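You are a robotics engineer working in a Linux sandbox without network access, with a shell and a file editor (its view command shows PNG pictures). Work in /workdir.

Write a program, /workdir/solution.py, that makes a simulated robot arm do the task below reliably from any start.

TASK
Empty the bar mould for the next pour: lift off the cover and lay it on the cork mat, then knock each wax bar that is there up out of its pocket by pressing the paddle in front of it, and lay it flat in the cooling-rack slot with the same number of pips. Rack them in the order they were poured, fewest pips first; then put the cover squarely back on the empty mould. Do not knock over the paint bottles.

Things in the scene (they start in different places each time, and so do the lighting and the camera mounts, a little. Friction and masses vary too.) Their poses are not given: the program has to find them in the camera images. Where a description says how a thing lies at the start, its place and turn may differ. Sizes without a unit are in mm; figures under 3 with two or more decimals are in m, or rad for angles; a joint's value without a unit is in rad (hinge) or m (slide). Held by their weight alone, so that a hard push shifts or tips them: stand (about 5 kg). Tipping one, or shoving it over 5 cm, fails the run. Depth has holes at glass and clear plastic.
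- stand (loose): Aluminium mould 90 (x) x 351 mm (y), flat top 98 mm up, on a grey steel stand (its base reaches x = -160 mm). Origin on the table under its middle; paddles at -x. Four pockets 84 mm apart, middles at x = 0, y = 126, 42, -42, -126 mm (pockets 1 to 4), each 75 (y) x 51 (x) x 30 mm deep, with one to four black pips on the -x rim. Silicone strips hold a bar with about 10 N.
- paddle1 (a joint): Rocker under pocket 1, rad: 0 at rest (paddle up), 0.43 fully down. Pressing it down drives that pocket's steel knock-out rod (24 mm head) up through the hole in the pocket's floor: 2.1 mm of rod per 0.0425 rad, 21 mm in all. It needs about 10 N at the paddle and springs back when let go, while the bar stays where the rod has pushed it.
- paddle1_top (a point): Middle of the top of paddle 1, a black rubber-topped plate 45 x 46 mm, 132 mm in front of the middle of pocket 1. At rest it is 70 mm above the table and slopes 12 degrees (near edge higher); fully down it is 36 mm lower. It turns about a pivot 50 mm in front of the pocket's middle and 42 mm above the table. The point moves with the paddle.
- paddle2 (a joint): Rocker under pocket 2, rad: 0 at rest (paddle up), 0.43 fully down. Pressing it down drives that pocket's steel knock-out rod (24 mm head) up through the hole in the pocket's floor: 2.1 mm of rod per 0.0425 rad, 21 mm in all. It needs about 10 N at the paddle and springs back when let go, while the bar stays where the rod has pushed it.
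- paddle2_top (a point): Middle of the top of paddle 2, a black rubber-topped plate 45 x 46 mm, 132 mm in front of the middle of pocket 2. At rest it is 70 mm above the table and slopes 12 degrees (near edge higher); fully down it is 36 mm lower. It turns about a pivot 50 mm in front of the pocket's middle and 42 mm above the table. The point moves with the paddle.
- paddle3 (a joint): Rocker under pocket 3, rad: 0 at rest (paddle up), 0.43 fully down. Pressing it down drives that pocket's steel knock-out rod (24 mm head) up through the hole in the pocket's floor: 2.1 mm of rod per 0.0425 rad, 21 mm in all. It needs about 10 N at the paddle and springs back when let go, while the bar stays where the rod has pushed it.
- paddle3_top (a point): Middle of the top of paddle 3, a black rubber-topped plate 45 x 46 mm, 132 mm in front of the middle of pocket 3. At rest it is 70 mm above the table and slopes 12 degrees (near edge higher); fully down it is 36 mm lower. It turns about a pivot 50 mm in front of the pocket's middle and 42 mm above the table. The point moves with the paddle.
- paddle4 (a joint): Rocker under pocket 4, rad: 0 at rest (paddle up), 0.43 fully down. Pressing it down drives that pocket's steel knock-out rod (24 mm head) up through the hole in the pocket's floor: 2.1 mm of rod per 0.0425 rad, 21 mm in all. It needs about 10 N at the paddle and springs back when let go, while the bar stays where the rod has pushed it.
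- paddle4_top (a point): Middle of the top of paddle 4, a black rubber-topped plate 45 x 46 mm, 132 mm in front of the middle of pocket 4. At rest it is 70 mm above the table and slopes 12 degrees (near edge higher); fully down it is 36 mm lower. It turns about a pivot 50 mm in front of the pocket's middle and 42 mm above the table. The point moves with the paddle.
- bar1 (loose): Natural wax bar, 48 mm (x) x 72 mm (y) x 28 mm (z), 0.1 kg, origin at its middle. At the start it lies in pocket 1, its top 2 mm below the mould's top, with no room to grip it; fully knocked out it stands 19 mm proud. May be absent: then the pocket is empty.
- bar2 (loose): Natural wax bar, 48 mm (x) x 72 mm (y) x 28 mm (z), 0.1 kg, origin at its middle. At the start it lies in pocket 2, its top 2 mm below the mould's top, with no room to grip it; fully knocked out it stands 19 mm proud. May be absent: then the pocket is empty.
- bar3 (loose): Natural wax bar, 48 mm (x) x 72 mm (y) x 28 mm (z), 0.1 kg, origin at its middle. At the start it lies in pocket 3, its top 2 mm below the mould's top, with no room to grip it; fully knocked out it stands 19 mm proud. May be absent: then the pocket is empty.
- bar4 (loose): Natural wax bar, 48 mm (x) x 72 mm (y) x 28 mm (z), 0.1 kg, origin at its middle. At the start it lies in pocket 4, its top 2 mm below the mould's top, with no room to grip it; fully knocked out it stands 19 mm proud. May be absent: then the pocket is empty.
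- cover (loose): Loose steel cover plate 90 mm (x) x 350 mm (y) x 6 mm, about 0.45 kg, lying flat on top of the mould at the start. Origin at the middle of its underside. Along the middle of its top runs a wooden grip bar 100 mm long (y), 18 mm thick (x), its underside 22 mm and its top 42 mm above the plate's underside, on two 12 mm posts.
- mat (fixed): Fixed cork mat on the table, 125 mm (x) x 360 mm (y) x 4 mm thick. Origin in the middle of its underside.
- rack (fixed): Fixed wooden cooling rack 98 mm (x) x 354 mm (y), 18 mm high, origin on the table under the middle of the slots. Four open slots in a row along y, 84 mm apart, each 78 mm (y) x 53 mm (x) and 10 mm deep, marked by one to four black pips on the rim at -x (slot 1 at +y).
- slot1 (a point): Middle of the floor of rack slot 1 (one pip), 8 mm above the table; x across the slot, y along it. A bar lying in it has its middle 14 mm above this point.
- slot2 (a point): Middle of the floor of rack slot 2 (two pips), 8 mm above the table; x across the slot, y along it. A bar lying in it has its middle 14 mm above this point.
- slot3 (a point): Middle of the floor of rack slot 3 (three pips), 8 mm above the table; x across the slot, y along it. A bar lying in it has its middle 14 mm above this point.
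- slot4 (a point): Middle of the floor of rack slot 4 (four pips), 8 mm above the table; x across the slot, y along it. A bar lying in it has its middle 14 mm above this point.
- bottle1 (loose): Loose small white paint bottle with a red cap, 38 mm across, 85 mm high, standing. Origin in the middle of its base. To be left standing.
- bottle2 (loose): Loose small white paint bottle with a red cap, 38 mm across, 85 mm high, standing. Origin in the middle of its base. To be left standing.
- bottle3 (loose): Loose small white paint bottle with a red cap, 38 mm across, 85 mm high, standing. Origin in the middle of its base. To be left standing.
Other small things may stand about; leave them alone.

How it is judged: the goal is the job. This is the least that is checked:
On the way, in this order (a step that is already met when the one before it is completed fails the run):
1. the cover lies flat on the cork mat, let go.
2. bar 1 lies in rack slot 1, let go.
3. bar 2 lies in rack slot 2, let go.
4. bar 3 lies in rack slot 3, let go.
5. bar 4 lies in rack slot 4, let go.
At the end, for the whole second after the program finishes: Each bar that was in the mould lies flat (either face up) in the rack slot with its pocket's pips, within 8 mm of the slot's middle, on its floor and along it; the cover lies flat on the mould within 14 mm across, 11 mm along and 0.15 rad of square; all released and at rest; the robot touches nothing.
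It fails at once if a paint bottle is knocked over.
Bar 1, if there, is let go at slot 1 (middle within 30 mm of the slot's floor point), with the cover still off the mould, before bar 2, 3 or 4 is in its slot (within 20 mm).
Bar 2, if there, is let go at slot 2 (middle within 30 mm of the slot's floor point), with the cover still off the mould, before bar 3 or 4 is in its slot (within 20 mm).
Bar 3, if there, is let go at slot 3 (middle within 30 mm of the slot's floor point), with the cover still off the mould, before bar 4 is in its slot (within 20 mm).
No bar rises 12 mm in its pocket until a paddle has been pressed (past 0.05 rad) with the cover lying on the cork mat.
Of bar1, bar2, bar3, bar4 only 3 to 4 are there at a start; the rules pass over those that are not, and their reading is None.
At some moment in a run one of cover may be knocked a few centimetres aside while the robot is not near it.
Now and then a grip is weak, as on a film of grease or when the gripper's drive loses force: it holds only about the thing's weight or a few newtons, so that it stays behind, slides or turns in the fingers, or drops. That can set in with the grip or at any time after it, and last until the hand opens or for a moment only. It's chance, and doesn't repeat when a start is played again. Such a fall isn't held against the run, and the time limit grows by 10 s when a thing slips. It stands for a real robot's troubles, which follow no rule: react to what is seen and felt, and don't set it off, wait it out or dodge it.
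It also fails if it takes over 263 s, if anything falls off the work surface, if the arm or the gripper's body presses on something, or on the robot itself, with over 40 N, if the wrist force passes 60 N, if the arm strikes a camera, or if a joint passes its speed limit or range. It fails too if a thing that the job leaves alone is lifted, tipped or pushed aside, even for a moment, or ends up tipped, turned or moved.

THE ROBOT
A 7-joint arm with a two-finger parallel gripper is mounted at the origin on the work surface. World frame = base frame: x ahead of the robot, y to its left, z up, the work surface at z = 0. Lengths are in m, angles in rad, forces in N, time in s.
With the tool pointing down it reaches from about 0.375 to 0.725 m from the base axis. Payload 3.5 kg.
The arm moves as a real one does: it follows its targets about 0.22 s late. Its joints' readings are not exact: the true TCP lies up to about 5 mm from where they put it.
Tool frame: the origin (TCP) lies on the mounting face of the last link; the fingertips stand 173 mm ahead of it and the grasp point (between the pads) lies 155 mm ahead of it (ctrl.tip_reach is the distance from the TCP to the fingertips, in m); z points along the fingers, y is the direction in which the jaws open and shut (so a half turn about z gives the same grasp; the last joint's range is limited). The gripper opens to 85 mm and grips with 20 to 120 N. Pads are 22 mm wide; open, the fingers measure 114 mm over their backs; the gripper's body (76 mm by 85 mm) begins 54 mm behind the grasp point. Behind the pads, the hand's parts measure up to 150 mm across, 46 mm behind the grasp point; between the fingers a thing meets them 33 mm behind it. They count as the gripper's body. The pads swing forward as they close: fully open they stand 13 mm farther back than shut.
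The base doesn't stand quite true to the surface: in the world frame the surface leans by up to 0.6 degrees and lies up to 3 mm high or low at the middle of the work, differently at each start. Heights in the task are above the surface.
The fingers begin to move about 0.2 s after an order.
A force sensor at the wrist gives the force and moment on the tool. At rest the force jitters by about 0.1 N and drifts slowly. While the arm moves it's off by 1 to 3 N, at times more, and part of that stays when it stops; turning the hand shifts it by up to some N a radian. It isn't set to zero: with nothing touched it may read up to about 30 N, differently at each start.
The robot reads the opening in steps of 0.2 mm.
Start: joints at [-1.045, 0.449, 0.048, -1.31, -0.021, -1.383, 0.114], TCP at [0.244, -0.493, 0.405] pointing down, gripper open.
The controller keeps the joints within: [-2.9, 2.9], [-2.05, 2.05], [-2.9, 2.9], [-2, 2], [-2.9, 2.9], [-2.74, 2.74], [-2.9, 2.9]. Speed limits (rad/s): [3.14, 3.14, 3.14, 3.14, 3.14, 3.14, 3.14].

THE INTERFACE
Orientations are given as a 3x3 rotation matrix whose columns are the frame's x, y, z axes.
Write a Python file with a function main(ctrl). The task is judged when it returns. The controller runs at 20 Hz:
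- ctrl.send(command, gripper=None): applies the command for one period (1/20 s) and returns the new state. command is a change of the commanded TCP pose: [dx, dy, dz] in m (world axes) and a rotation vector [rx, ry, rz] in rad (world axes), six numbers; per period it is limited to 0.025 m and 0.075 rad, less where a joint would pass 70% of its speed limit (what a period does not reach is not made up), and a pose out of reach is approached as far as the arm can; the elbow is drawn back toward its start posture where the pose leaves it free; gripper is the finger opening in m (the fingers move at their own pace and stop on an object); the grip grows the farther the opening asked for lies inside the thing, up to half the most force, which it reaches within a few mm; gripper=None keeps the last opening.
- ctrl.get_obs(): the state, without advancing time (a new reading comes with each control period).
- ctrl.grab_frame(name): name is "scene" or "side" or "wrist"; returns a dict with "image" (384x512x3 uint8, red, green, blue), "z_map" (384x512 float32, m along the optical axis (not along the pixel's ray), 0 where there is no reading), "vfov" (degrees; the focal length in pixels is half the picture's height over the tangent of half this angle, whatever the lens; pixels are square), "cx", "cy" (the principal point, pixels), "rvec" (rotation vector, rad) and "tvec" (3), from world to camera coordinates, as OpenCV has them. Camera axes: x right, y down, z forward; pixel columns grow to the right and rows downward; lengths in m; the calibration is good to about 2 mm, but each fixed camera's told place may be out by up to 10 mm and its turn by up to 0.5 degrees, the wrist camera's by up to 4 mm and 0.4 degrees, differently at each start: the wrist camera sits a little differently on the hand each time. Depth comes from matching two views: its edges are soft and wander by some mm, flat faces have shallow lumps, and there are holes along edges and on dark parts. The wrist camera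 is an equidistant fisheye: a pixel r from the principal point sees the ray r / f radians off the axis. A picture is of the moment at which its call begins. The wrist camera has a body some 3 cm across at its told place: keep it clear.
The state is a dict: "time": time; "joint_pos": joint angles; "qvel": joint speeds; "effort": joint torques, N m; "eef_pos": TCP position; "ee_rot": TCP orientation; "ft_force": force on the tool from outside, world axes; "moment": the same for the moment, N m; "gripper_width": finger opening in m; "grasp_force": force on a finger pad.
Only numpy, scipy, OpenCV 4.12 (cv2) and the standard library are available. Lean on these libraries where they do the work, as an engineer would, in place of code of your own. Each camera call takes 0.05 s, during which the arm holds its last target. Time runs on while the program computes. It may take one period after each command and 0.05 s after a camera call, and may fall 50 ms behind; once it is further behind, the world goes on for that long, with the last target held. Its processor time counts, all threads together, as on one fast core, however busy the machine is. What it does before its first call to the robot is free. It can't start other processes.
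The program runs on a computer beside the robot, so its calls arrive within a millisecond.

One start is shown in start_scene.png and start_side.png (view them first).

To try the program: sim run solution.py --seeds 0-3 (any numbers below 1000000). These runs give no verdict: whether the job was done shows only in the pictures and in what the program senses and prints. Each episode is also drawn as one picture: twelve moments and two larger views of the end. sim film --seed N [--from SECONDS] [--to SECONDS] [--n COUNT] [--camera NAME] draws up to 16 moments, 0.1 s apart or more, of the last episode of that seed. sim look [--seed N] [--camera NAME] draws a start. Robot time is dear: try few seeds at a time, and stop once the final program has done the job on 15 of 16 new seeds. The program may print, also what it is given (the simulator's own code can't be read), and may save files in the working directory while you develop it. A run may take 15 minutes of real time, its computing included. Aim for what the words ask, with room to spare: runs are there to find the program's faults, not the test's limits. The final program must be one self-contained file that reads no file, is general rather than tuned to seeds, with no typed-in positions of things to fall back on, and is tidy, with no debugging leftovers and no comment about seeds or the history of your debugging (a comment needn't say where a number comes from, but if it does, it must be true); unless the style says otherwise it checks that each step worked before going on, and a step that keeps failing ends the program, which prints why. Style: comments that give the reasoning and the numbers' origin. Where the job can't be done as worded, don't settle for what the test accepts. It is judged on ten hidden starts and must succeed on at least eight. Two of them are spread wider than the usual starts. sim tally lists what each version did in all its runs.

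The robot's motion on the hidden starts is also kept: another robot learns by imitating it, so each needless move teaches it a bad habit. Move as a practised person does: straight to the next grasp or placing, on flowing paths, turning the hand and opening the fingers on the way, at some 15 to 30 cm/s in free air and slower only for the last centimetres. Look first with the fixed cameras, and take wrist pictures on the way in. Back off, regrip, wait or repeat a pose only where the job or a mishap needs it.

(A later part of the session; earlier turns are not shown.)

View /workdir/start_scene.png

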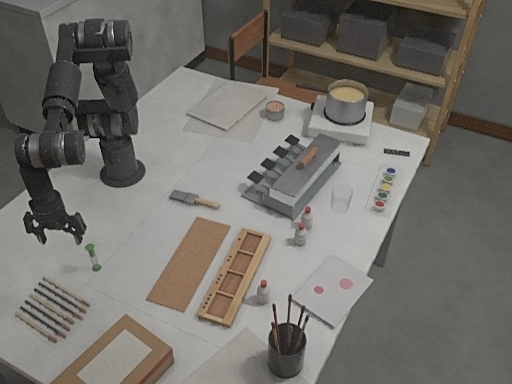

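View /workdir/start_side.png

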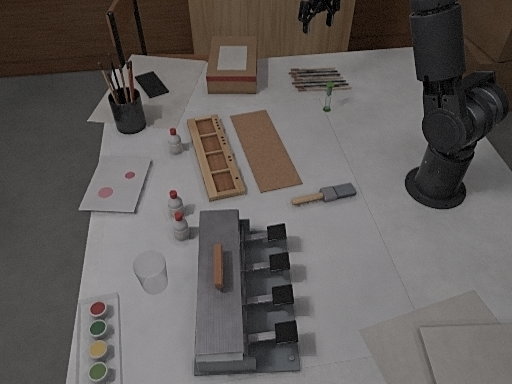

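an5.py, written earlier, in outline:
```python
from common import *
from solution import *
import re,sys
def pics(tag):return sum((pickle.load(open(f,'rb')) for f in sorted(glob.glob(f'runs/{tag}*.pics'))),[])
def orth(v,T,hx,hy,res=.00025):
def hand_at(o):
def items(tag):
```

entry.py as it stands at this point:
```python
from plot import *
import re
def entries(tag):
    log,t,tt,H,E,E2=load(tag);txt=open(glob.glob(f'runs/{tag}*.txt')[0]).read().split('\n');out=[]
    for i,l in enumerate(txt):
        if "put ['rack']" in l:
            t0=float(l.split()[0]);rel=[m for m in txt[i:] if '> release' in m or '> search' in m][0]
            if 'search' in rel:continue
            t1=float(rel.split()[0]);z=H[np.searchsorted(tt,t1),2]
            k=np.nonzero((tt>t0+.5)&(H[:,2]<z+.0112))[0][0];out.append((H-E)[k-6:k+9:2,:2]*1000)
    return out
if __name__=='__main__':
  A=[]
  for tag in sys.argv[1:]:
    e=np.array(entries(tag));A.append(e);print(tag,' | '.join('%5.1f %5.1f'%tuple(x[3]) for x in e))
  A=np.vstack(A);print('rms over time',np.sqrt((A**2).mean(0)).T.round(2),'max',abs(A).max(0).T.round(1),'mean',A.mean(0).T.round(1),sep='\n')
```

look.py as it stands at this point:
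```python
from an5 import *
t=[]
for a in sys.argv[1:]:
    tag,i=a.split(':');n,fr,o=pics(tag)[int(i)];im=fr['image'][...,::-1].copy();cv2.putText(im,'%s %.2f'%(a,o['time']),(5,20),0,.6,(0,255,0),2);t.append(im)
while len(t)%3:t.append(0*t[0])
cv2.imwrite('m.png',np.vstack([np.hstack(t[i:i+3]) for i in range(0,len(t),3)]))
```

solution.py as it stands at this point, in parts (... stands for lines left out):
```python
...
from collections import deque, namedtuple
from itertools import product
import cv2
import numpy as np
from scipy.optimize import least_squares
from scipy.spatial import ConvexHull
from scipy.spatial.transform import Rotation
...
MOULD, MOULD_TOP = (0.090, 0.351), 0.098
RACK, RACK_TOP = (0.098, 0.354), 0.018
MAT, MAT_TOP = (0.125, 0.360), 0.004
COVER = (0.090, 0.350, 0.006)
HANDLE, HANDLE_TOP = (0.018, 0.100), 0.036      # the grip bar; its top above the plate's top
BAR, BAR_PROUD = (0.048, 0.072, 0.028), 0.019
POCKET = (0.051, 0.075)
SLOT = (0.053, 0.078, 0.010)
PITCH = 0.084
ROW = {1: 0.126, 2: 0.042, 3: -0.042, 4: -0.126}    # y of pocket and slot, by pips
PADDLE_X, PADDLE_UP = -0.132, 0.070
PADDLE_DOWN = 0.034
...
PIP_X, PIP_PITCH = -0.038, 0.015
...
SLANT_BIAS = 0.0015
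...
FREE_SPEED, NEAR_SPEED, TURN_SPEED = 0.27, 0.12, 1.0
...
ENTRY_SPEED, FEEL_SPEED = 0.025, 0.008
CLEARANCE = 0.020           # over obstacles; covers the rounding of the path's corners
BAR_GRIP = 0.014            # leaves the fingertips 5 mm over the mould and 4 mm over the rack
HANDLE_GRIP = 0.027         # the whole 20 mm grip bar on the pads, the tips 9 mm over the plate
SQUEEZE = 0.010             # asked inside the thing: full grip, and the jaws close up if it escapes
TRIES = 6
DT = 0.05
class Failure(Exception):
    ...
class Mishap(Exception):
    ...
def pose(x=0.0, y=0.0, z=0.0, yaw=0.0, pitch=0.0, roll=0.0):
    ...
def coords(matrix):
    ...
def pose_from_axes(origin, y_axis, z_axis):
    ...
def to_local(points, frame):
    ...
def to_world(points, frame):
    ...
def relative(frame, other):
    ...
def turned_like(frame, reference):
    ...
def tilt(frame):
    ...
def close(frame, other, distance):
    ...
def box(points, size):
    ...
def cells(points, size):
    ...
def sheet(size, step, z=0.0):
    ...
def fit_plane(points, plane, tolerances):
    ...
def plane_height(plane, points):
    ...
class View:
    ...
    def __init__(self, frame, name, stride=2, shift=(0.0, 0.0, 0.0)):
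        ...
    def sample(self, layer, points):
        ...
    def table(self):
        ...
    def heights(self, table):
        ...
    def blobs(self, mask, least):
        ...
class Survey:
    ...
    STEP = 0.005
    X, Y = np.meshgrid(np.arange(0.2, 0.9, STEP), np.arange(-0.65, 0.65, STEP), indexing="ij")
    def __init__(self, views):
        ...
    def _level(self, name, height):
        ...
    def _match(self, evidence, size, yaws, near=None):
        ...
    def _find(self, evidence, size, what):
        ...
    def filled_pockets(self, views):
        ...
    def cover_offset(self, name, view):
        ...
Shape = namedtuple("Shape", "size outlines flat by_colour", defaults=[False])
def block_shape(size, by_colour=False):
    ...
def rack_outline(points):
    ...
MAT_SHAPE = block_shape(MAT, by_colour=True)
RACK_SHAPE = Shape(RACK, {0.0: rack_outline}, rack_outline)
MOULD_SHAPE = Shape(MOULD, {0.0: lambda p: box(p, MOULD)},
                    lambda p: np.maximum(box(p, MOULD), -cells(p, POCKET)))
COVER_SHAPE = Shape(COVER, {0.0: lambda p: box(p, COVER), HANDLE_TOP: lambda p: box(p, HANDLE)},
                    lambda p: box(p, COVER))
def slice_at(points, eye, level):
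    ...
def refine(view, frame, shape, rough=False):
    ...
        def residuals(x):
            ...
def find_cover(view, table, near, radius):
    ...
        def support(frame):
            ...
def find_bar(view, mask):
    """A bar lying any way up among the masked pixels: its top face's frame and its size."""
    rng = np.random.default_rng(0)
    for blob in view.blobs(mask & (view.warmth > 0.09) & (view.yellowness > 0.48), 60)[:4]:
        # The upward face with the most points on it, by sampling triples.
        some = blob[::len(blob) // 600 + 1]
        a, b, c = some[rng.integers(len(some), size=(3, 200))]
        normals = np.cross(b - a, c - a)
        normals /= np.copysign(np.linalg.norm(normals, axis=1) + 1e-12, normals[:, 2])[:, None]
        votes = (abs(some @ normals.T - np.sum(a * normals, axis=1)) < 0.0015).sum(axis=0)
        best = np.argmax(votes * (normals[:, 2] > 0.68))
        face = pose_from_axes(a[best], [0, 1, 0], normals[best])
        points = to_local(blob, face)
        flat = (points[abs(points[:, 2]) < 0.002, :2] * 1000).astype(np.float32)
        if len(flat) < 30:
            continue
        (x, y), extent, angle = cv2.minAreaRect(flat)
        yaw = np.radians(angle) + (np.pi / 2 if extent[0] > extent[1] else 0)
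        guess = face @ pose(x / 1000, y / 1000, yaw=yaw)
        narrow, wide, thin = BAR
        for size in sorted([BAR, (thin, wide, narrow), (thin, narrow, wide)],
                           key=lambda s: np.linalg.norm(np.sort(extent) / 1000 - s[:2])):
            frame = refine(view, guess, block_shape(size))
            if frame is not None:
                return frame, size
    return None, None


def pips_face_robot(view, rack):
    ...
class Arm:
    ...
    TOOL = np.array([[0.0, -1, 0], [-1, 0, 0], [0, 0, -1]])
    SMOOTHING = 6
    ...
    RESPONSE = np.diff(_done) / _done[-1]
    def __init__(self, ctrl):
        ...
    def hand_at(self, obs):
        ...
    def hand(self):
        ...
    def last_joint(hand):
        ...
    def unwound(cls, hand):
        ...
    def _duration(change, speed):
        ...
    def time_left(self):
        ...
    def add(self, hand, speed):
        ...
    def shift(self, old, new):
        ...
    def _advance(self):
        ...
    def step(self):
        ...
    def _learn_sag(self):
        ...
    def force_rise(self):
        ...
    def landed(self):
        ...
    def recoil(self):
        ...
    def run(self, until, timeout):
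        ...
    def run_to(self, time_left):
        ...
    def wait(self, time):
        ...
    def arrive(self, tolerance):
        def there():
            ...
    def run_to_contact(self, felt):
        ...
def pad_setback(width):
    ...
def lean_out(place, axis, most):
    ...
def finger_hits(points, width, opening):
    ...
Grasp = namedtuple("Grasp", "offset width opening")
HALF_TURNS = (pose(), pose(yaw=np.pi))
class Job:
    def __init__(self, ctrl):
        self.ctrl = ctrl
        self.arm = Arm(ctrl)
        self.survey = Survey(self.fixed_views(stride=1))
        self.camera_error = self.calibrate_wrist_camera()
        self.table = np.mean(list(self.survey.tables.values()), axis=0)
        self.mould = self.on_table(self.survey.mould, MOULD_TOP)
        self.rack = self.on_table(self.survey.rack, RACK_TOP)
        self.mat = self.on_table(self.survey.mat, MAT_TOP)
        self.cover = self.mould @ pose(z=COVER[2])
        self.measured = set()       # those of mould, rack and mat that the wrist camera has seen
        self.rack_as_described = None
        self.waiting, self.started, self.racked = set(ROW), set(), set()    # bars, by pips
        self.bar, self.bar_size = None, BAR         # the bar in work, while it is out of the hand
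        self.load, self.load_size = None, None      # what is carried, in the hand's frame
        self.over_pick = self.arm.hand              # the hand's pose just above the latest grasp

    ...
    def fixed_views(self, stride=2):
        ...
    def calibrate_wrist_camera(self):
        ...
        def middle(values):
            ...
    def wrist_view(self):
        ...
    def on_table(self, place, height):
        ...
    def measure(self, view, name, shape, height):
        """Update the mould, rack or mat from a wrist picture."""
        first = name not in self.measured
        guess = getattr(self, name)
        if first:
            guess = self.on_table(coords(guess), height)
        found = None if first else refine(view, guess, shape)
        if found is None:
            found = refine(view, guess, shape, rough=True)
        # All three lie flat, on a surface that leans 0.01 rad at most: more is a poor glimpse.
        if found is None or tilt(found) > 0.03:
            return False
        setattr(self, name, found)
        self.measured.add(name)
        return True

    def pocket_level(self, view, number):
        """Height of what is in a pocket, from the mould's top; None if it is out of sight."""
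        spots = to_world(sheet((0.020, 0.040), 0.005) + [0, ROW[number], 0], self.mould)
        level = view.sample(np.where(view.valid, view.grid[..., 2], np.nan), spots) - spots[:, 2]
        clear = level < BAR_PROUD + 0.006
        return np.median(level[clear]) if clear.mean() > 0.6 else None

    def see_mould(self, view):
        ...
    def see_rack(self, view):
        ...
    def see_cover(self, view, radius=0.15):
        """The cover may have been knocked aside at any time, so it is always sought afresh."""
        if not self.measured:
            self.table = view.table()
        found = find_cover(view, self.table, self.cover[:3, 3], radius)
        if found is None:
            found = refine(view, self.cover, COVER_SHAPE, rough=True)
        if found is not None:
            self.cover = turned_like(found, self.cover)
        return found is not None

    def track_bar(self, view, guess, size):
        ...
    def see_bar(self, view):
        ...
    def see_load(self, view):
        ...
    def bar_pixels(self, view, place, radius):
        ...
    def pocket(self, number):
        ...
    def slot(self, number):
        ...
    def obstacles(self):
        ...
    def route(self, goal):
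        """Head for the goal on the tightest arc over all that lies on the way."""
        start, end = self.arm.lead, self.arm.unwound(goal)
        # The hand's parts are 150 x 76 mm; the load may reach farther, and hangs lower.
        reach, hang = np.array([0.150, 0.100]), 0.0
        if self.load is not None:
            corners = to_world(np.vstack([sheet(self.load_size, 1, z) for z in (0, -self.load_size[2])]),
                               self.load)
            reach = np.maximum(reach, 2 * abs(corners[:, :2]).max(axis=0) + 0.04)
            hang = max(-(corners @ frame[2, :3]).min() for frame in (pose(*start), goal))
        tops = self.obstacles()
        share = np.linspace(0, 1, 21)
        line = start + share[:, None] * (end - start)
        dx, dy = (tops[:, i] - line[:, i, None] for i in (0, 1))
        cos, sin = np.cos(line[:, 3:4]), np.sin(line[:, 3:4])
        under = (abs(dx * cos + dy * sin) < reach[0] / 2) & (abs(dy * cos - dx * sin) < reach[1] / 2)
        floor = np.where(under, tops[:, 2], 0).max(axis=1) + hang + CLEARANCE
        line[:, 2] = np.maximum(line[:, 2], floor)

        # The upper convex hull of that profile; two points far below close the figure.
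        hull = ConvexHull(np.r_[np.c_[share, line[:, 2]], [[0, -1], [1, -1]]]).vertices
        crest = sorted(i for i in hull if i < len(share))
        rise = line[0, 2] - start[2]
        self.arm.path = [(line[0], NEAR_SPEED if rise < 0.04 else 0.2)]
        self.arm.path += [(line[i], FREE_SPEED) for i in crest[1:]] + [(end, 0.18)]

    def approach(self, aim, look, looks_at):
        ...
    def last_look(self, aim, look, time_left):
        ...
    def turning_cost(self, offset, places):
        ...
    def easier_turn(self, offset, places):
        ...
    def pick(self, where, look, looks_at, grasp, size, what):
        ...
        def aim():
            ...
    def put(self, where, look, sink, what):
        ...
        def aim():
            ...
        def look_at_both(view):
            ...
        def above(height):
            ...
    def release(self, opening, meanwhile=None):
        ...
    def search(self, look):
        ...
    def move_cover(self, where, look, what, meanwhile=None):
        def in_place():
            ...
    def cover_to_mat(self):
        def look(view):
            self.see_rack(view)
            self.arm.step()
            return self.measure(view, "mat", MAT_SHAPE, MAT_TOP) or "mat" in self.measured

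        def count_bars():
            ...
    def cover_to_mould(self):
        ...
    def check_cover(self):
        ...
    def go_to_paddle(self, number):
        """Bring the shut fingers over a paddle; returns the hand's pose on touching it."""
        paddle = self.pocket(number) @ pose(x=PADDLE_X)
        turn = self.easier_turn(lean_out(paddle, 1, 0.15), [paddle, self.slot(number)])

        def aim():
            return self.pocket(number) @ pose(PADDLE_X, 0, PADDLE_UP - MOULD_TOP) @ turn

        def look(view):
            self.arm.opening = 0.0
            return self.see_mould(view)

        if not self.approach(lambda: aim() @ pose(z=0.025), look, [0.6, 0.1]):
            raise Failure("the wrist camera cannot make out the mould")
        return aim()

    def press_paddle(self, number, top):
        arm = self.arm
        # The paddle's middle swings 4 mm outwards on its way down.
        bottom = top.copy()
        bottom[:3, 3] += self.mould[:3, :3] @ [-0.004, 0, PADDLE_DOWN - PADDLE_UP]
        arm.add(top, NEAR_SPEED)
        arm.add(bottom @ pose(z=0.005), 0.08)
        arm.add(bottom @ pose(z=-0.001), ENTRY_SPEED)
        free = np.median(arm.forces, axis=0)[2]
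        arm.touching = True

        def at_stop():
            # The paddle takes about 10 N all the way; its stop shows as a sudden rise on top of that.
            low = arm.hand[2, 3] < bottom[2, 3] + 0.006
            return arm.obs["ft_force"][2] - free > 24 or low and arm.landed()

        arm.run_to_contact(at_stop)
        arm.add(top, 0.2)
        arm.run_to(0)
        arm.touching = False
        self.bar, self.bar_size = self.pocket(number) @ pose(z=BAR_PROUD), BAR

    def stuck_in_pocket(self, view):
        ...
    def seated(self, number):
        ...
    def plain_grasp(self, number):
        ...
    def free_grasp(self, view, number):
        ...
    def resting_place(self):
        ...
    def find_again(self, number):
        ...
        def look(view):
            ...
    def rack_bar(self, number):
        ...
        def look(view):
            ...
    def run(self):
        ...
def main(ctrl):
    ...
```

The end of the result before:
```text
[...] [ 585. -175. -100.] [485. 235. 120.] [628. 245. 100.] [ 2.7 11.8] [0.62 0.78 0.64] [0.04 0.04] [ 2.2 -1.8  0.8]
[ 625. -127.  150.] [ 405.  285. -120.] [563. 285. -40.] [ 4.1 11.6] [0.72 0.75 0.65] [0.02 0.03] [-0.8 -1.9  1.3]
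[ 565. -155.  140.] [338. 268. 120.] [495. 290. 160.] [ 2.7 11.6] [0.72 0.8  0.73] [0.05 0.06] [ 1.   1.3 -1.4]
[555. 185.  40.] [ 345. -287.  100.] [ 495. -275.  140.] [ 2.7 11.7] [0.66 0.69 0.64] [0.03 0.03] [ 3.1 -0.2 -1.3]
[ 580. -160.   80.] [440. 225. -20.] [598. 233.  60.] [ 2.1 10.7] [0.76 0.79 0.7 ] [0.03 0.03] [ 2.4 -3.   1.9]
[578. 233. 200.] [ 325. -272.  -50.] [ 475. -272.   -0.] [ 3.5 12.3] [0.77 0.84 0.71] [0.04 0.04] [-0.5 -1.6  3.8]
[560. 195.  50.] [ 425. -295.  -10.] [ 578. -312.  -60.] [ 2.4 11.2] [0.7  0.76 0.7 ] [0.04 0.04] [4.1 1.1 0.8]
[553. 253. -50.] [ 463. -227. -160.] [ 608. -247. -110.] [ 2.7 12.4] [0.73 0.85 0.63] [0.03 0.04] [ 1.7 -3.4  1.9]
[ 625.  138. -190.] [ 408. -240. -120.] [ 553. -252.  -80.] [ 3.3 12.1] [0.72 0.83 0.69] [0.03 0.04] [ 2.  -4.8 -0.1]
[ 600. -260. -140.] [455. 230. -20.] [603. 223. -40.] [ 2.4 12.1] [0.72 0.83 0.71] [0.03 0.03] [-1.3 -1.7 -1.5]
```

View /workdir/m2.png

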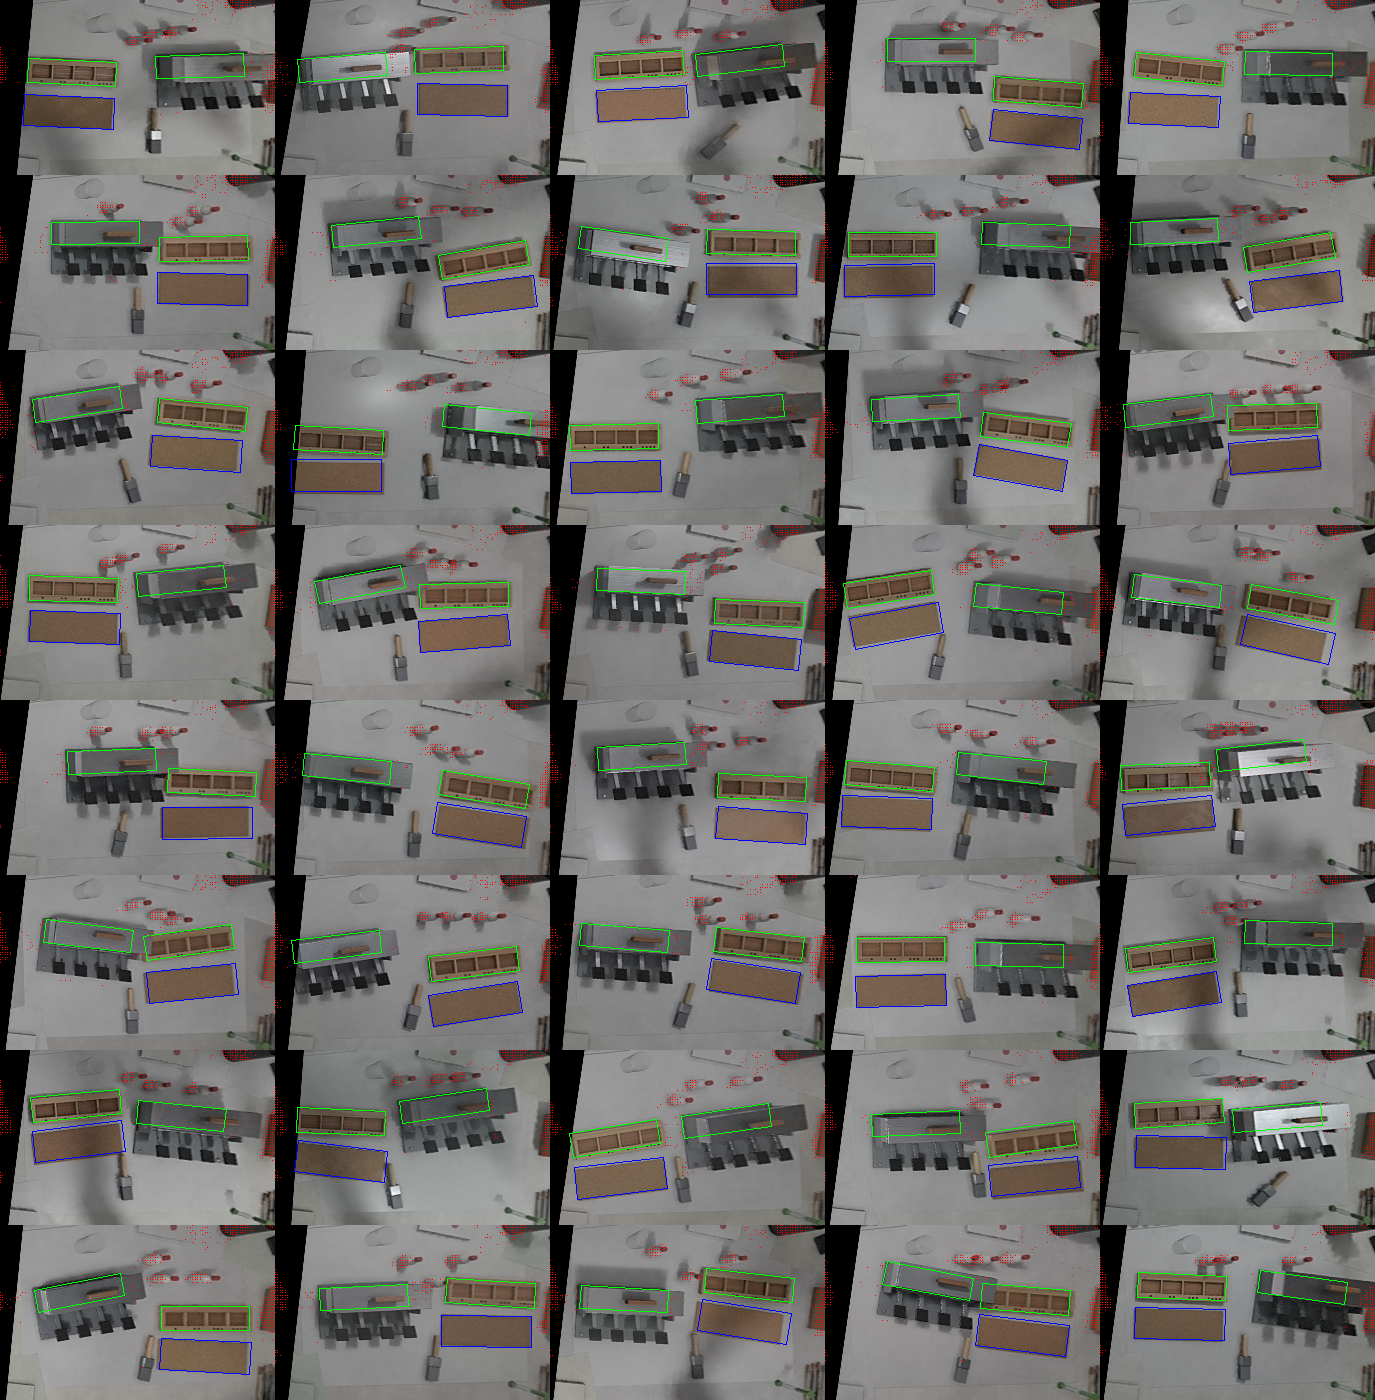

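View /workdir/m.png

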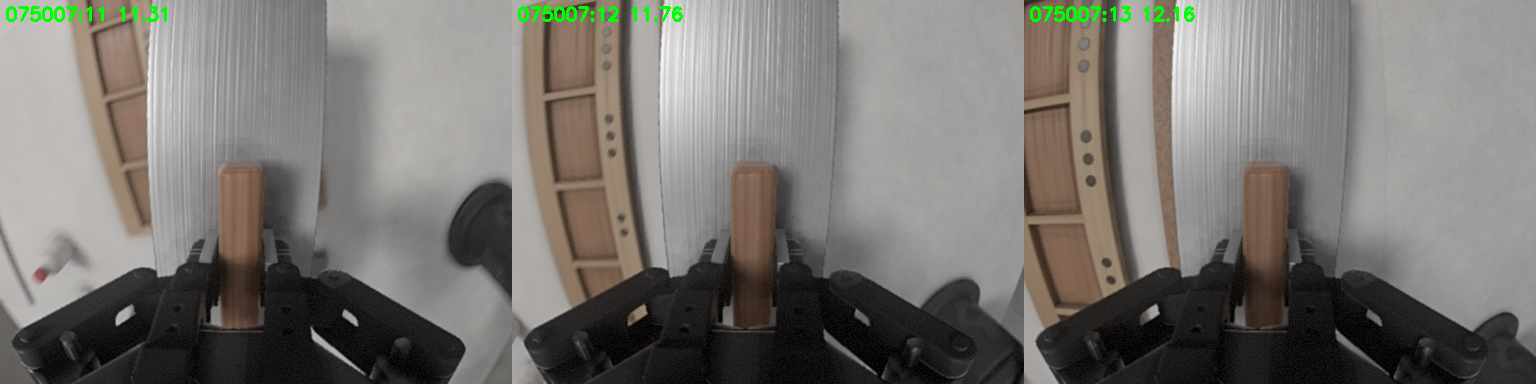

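```bash
cd /workdir; python3 - <<'E'
s=open('solution.py').read()
def rep(a,b):
    global s
    assert s.count(a)==1,a
    s=s.replace(a,b)
rep('''        if not self.measured:
            self.table = view.table()
''','''        if "table" not in self.measured:
            self.table = view.table()
            self.measured.add("table")
''')
rep("# those of mould, rack and mat that the wrist camera has seen","# what the wrist camera has seen of table, mould, rack and mat")
rep('''        first = name not in self.measured
        guess = getattr(self, name)
        if first:
            guess = self.on_table(coords(guess), height)
        found = None if first else refine(view, guess, shape)
''','''        guess, found = getattr(self, name), None
        if name in self.measured:
            found = refine(view, guess, shape)
        else:
            guess = self.on_table(coords(guess), height)
''')
rep('''            self.see_rack(view)
            self.arm.step()
            return self.measure(view, "mat", MAT_SHAPE, MAT_TOP) or "mat" in self.measured
''','''            if self.see_rack(view) and "mat" not in self.measured:
                # The cover may hide the mat. The fixed cameras are out by as much there as
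                # they are at the rack beside it.
                error = coords(self.rack) - coords(self.on_table(self.survey.rack, RACK_TOP))
                self.mat = self.on_table(self.survey.mat, MAT_TOP)
                self.mat[:3, 3] += error[:3]
            self.arm.step()
            self.measure(view, "mat", MAT_SHAPE, MAT_TOP)
            return bool(self.measured & {"mat", "rack"})
''')
rep('''        level = view.sample(np.where(view.valid''','''        sight = view.eye - spots.mean(axis=0)
        if np.hypot(*sight[:2]) > 1.5 * sight[2]:
            return None     # too flat an angle: the pocket's far wall would pass for a bar
        level = view.sample(np.where(view.valid''')
rep('''        if not self.approach(lambda: aim() @ pose(z=0.025), look, [0.6, 0.1]):
''','''        self.approach(lambda: aim() @ pose(z=0.025), look, [0.6, 0.1])
        if "mould" not in self.measured:
''')
rep('''        start, end = self.arm.lead, self.arm.unwound(goal)
''','''        start, end = self.arm.lead, self.arm.unwound(goal)
        if np.linalg.norm((end - start)[:2]) < 0.008 and np.linalg.norm((end - start)[3:]) < 0.1:
            self.arm.path = [(end, NEAR_SPEED)]
            return
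''')
rep('''        yaw = np.radians(angle)''','''        if min(extent) < 15:
            continue        # the fringe of a masked bar
        yaw = np.radians(angle)''')
rep("        arm.add(bottom @ pose(z=-0.001), ENTRY_SPEED)","        arm.add(bottom @ pose(z=-0.002), ENTRY_SPEED)")
open('solution.py','w').write(s)
E
cat solution.py dev_tail.py > dev.py; sim run dev.py --seeds 101,111,114,128 || true
```

```text
seed 101: ran (46.08 s, 0.38 s of it while the program computed)
  peaks (forces smoothed over 0.04 s; joint_speed as a share of its limit): {'wrist_N': 12.53, 'joint_speed': 0.29}
  printed:
    off mat side [1. 4.]
    off mat side [-55.  26.]
    44.64 !! done: the bars are racked and the cover is back on the mould
    log 075655_28055 camerr [-0.7 -0.2 -1.6] racked {2, 3, 4}
seed 111: ran (47.21 s, 0.31 s of it while the program computed)
  peaks (forces smoothed over 0.04 s; joint_speed as a share of its limit): {'wrist_N': 16.0, 'joint_speed': 0.34}
  printed:
    off mat scene [ 0. -7.]
    32.48 !! bar 4: the grip gave way as the lift began
    off mat scene None
    45.83 !! done: the bars are racked and the cover is back on the mould
    log 075703_28062 camerr [-0.8  0.4 -0.2] racked {1, 2, 4}
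seed 114: ran (47.73 s, 0.28 s of it while the program computed)
  peaks (forces smoothed over 0.04 s; joint_speed as a share of its limit): {'wrist_N': 16.71, 'joint_speed': 0.32}
  printed:
    off mat side [ 0. -8.]
    off mat side [ 0. -4.]
    39.71 !! cover: the grip gave way as the lift began
    46.36 !! done: the bars are racked and the cover is back on the mould
    log 075708_28060 camerr [-1.1 -0.3  2.4] racked {1, 2, 4}
seed 128: ran (53.88 s, 0.33 s of it while the program computed)
  peaks (forces smoothed over 0.04 s; joint_speed as a share of its limit): {'wrist_N': 14.94, 'joint_speed': 0.32}
  printed:
    off mat side [-3.  6.]
    off mat side [-3.  7.]
    52.48 !! done: the bars are racked and the cover is back on the mould
    log 075717_28059 camerr [3.4 2.  0.3] racked {1, 2, 3, 4}
seed 101 drawn, picture: /workdir/pics/film_76_101.png
seed 111 drawn, picture: /workdir/pics/film_76_111.png
seed 114 drawn, picture: /workdir/pics/film_76_114.png
seed 128 drawn, picture: /workdir/pics/film_76_128.png
4 run
```

```bash
cd /workdir; cat > audit.py <<'E'
from an5 import *
for tag in sys.argv[1:]:
    P=pics(tag);log=pickle.load(open(glob.glob(f'runs/{tag}*.log')[0],'rb'));st={};proud=[];seat=[];cm=[]
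    for name,i,v,T in items(tag):
        st[name]=T
        if name=='bar':
            if T[2,3]>.1:proud.append(relative(st['mould'],T)[2,3]*1000)
            elif 'rack' in st and v.hand[2,3]<.035:
                e=relative(st['rack'],T)[:3,3];e[1]=(e[1]%.084)-.042;seat.append((e*1000).round(1).tolist())
        if name=='rack' and 'cover' in st and st['cover'][2,3]<.03 and v.hand[2,3]>.06 and len(cm)<2:
            m=refine(v,st.get('mat',st['cover']),MAT_SHAPE,True);c=find_cover(v,np.array([0,0,T[2,3]-.018]),st['cover'][:3,3],.15)
            if m is not None and c is not None:cm.append((coords(relative(m,turned_like(c,m)))[[0,1,3]]*1000).round().tolist())
    fin=(coords(relative(st['mould'],turned_like(st['cover'],st['mould'])))[:4]*1000).round(1)
    v=View(P[1][1],'side',1);tb=v.table();H=v.heights(tb);caps=[np.median(b,0) for b in v.blobs((v.warmth>.2)&(v.yellowness<.15)&(H>.035)&(H<.1)&(v.grid[...,0]>.55)&(abs(v.grid[...,1])<.35),8)]
    caps=[v.eye+(c-v.eye)*(v.eye[2]-.078-plane_height(tb,c))/(v.eye[2]-c[2]) for c in caps];best=1
    for o,*_ in log:
        h=hand_at(o)
        for c in caps:
            l=to_local(c,h);d=np.hypot(max(abs(l[0])-o['gripper_width']/2-.015,0),max(abs(l[1])-.036*(o['grasp_force']>20)-.011*(o['grasp_force']<=20),0))-.019
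            best=min(best,max(d,-l[2]-.007-.017*(o['grasp_force']>20)))
    print(tag,'proud %.1f-%.1f'%(min(proud),max(proud)),'seat',seat,'\n    cover on mat',cm,'final',fin,'bottles',len(caps),'clear %.0f'%(best*1000))
E
python3 audit.py 075655 075703 075708 075717 072910 073021 072915 072935; python3 entry.py 075655 075703 075708 075717 | head -4;  python3 plot.py 075717 0 27
```

View /workdir/m.png

```text
075655 proud 18.0-18.7 seat [[0.1, -1.4, 17.4], [-0.1, -1.6, 17.3], [-0.6, -1.8, 17.4]] 
    cover on mat [[3.0, 0.0, -15.0], [3.0, 2.0, -10.0]] final [ 0.5 -0.4  5.6 -1.8] bottles 3 clear 52
075703 proud 17.7-18.6 seat [[-0.3, -2.0, 18.1], [-0.2, -2.0, 17.9], [-1.0, -2.1, 17.8]] 
    cover on mat [[2.0, 3.0, 4.0], [58.0, 33.0, 2.0]] final [ 0.6 -2.8  4.5 -7.8] bottles 3 clear 20
075708 proud 17.7-18.7 seat [[-0.7, -0.9, 17.9], [-0.3, -1.3, 18.1], [0.1, -0.9, 17.7]] 
    cover on mat [[3.0, -4.0, -10.0], [3.0, 1.0, -9.0]] final [0.4 0.4 5.5 2.5] bottles 3 clear 45
075717 proud 17.9-18.7 seat [[-0.5, -1.7, 17.7], [-0.5, -1.6, 17.8], [0.6, -1.1, 17.6], [-0.3, -1.5, 17.7]] 
    cover on mat [[1.0, 10.0, 6.0], [2.0, 10.0, 0.0]] final [0.9 1.5 5.2 6.7] bottles 3 clear 34
072910 proud 18.1-19.2 seat [[-0.5, -0.1, 17.6], [-1.0, 0.5, 17.9], [-0.9, 0.7, 17.7], [-0.4, 0.2, 17.8]] 
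    cover on mat [[5.0, -2.0, -14.0], [4.0, 3.0, -10.0]] final [ 0.2 -0.2  5.1  0.3] bottles 3 clear 19
073021 proud 17.0-17.6 seat [[-0.4, -0.3, 17.8], [-0.7, -0.9, 17.9], [-0.4, -0.7, 17.8], [-0.8, -0.5, 17.9]] 
    cover on mat [[0.0, 16.0, 7.0], [-0.0, 16.0, -1.0]] final [ 1.2 -1.   5.4 -3.2] bottles 3 clear 18
072915 proud 15.8-17.1 seat [[-0.2, -0.3, 17.4], [-0.3, -0.3, 17.5], [-0.4, -0.3, 17.3], [0.0, 0.6, 17.4]] 
    cover on mat [[-2.0, 4.0, -5.0], [-1.0, 3.0, 8.0]] final [ 0.7 -0.4  4.4 -1.4] bottles 3 clear 22
072935 proud 17.8-18.3 seat [[0.0, -0.5, 17.7], [0.6, -1.0, 17.9], [-0.2, -0.8, 17.5], [0.0, -0.7, 17.8]] 
    cover on mat [[3.0, -3.0, 11.0], [3.0, 5.0, 10.0]] final [0.7 0.8 5.5 4.9] bottles 3 clear 37
075655  -0.8   0.4 |  -0.9   0.5 |  -0.4   0.7
075703  -0.2  -0.8 |  -0.3  -0.5 |  -0.2   0.3
075708  -0.7   0.4 |  -0.9  -0.3 |   0.3   1.0
075717  -0.2  -0.4 |  -0.3  -0.3 |  -0.9  -0.3 |  -0.1   0.1
```

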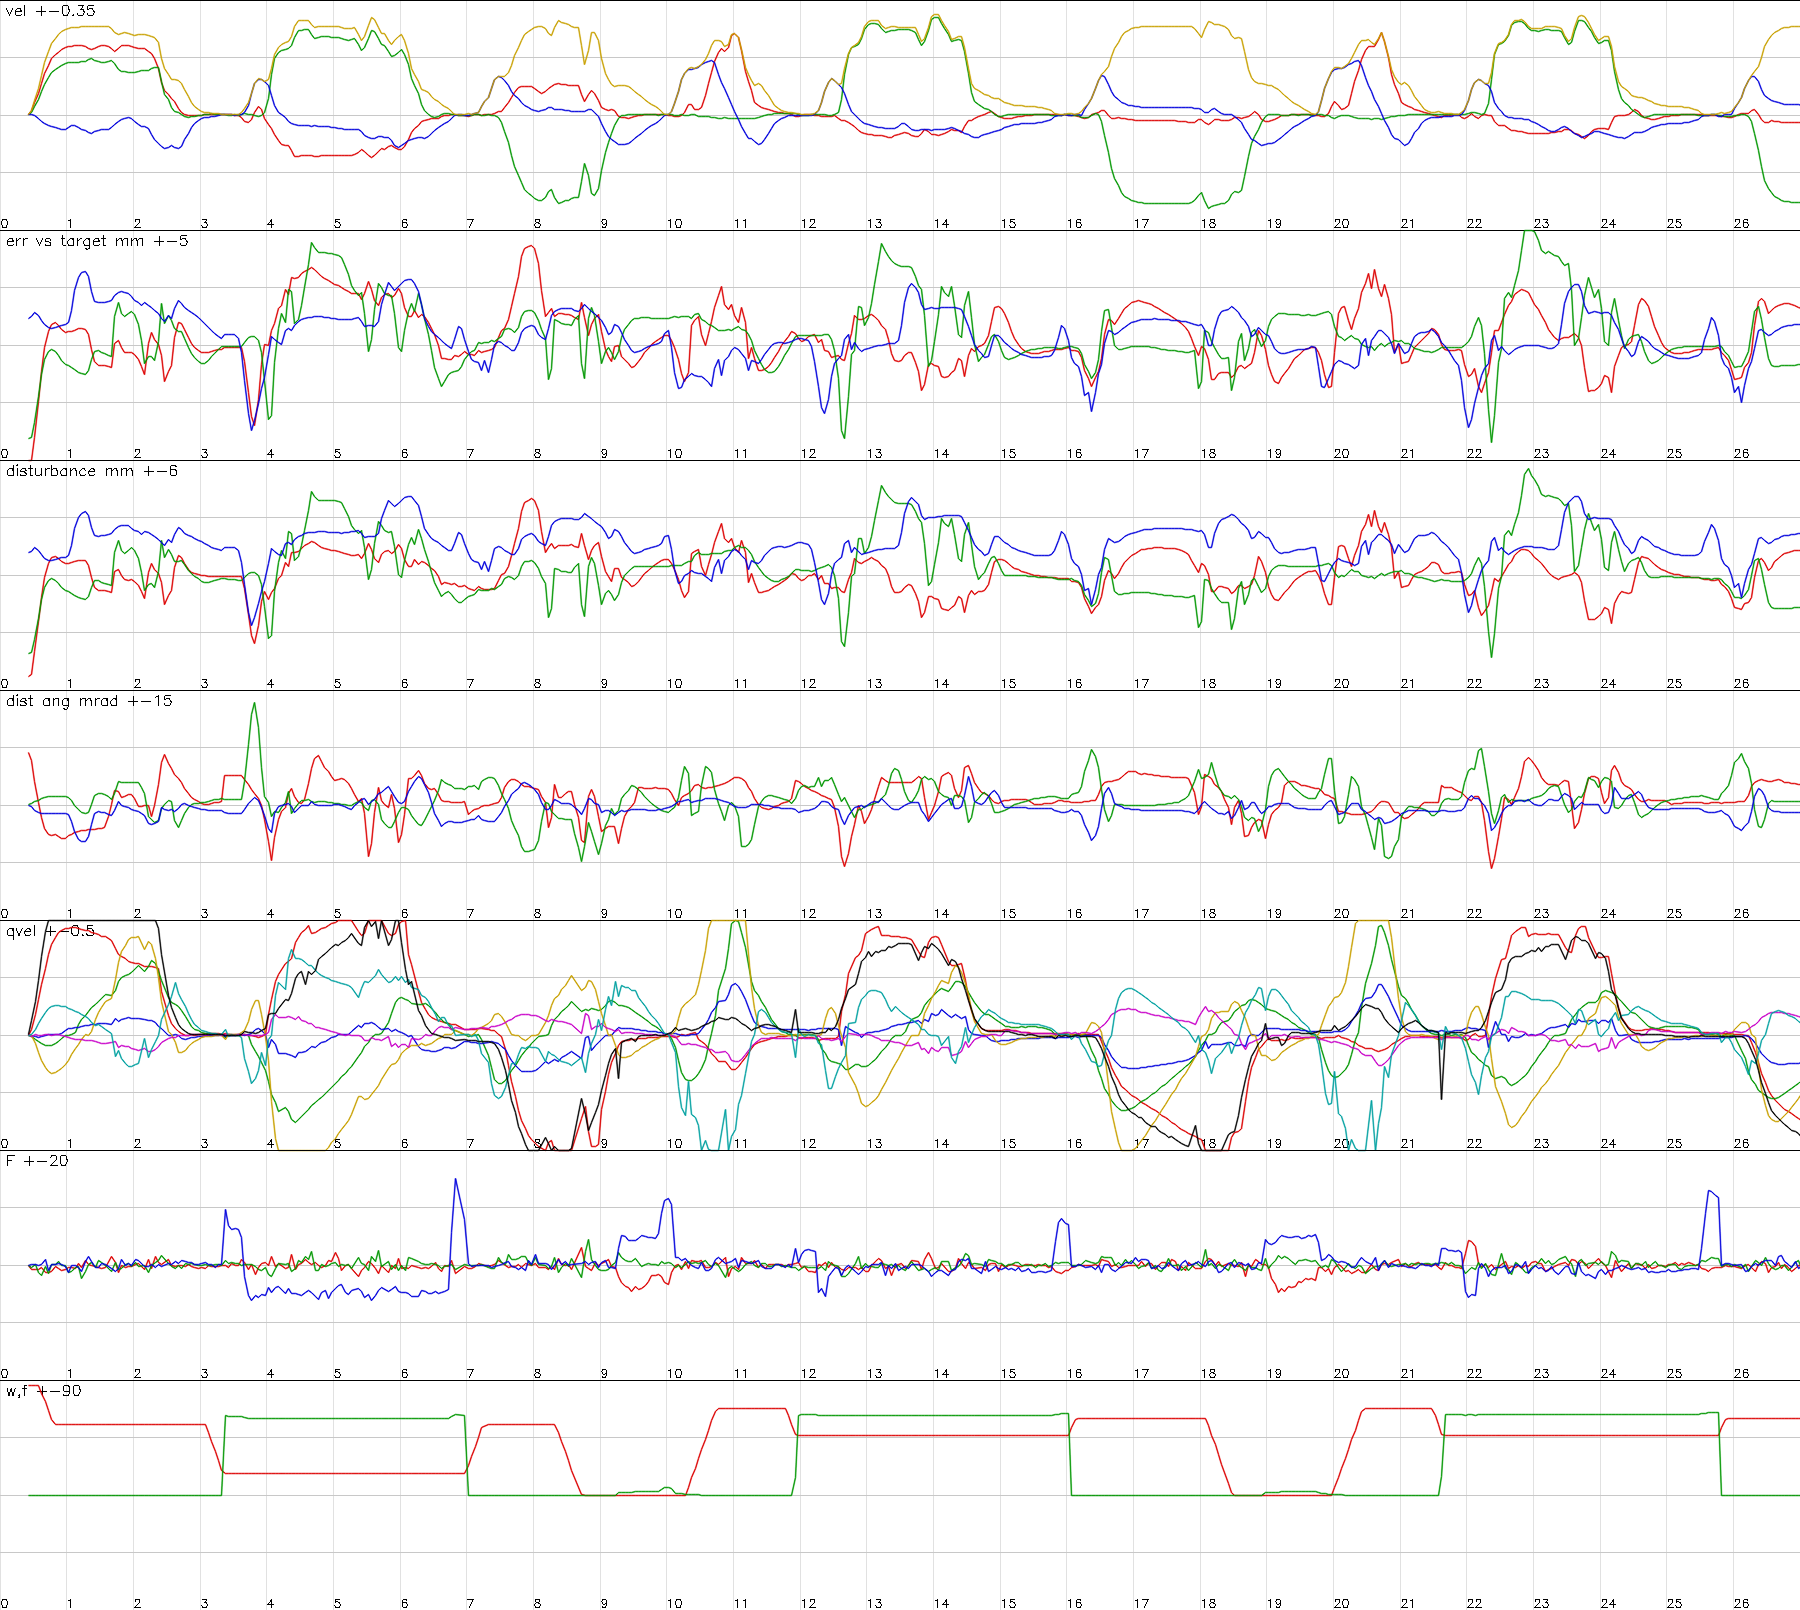

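```bash
cd /workdir; for t in 075717 073021; do awk '$1<9' runs/$t*.txt | grep -E "mat|rack" | cut -c1-120; done; python3 - <<'E'
from an5 import *
for tag in('075717','073021'):
    P=pics(tag);s=Survey({n:View(fr,n,1) for n,fr,o in P[:2]});print(s.mat_in,s.rack_in)
E
python3 look.py 075717:6 075717:7 075717:8 073021:6 073021:7 073021:8
```

View /workdir/m.png

```text
0.00 > move_cover ['mat']
3.77 > put ['mat']
4.28   measure pic6 rack False [530.  265.    9.2 120.    0.    0. ] hand [ 606. -195.  150.]
4.33   measure pic6 mat False [375.  252.5  -4.4 160.    0.    0. ] hand [ 606. -195.  150.]
5.38   measure pic7 rack True [530.4 259.2  21.2 125.9  -7.1   4.9] hand [477.  61. 116.]
5.42   measure pic7 mat True [377.4 251.2   7.1 144.4 -11.6   8.3] hand [477.  61. 116.]
5.83   measure pic8 rack True [530.2 260.3  21.5 110.8  -2.4   6.1] hand [424. 164.  89.]
5.88   measure pic8 mat True [372.6 261.2   7.3 156.  -17.9   6.4] hand [424. 164.  89.]
6.28   measure pic9 rack True [528.3 259.6  21.3 111.1  -2.1   7. ] hand [381. 247.  53.]
6.33   measure pic9 mat False [372.6 261.2   7.3 156.  -17.9   6.4] hand [381. 247.  53.]
0.00 > move_cover ['mat']
4.92 > put ['mat']
5.47   measure pic6 rack False [ 627.5 -257.5   14.3 -160.     0.     0. ] hand [593. 181. 155.]
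5.53   measure pic6 mat False [ 477.5 -230.    -0.2 -180.     0.     0. ] hand [593. 181. 155.]
6.38   measure pic7 rack True [ 621.  -269.2   18.2 -171.3   -1.1   11.1] hand [530. -49. 142.]
6.42   measure pic7 mat False [ 477.5 -230.    -0.2 -180.     0.     0. ] hand [530. -49. 142.]
6.83   measure pic8 rack True [ 621.9 -270.    18.9 -170.9   -3.5    8.2] hand [ 500. -157.  112.]
6.88   measure pic8 mat False [ 477.5 -230.    -0.2 -180.     0.     0. ] hand [ 500. -157.  112.]
7.22   measure pic9 rack True [ 622.  -270.6   19.1 -170.1   -4.4    7.3] hand [ 480. -224.   52.]
7.28   measure pic9 mat False [ 477.5 -230.    -0.2 -180.     0.     0. ] hand [ 480. -224.   52.]
7.62   measure pic10 rack True [ 621.8 -270.6   19.1 -177.1   -3.7    6.9] hand [ 477. -230.   39.]
7.67   measure pic10 mat True [ 475.6 -229.6    4.5 -178.3   -6.4    8.3] hand [ 477. -230.   39.]
8.07   measure pic11 rack True [ 621.9 -270.7   19.1 -171.4   -3.5    7.1] hand [ 476. -232.   37.]
8.12   measure pic11 mat True [ 475.6 -229.7    4.3 -179.7   -6.4    7.3] hand [ 476. -232.   37.]
{'scene': array([0.375, 0.25 , 0.   , 0.16 ]), 'side': array([0.375, 0.255, 0.   , 0.16 ])} {'scene': array([0.53, 0.27, 0.  , 0.12]), 'side': array([0.53, 0.26, 0.  , 0.12])}
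{'scene': array([ 0.47 , -0.235,  0.   , -0.18 ]), 'side': array([ 0.485, -0.225,  0.   , -0.18 ])} {'scene': array([ 0.62 , -0.255,  0.   , -0.16 ]), 'side': array([ 0.635, -0.26 ,  0.   , -0.16 ])}
```

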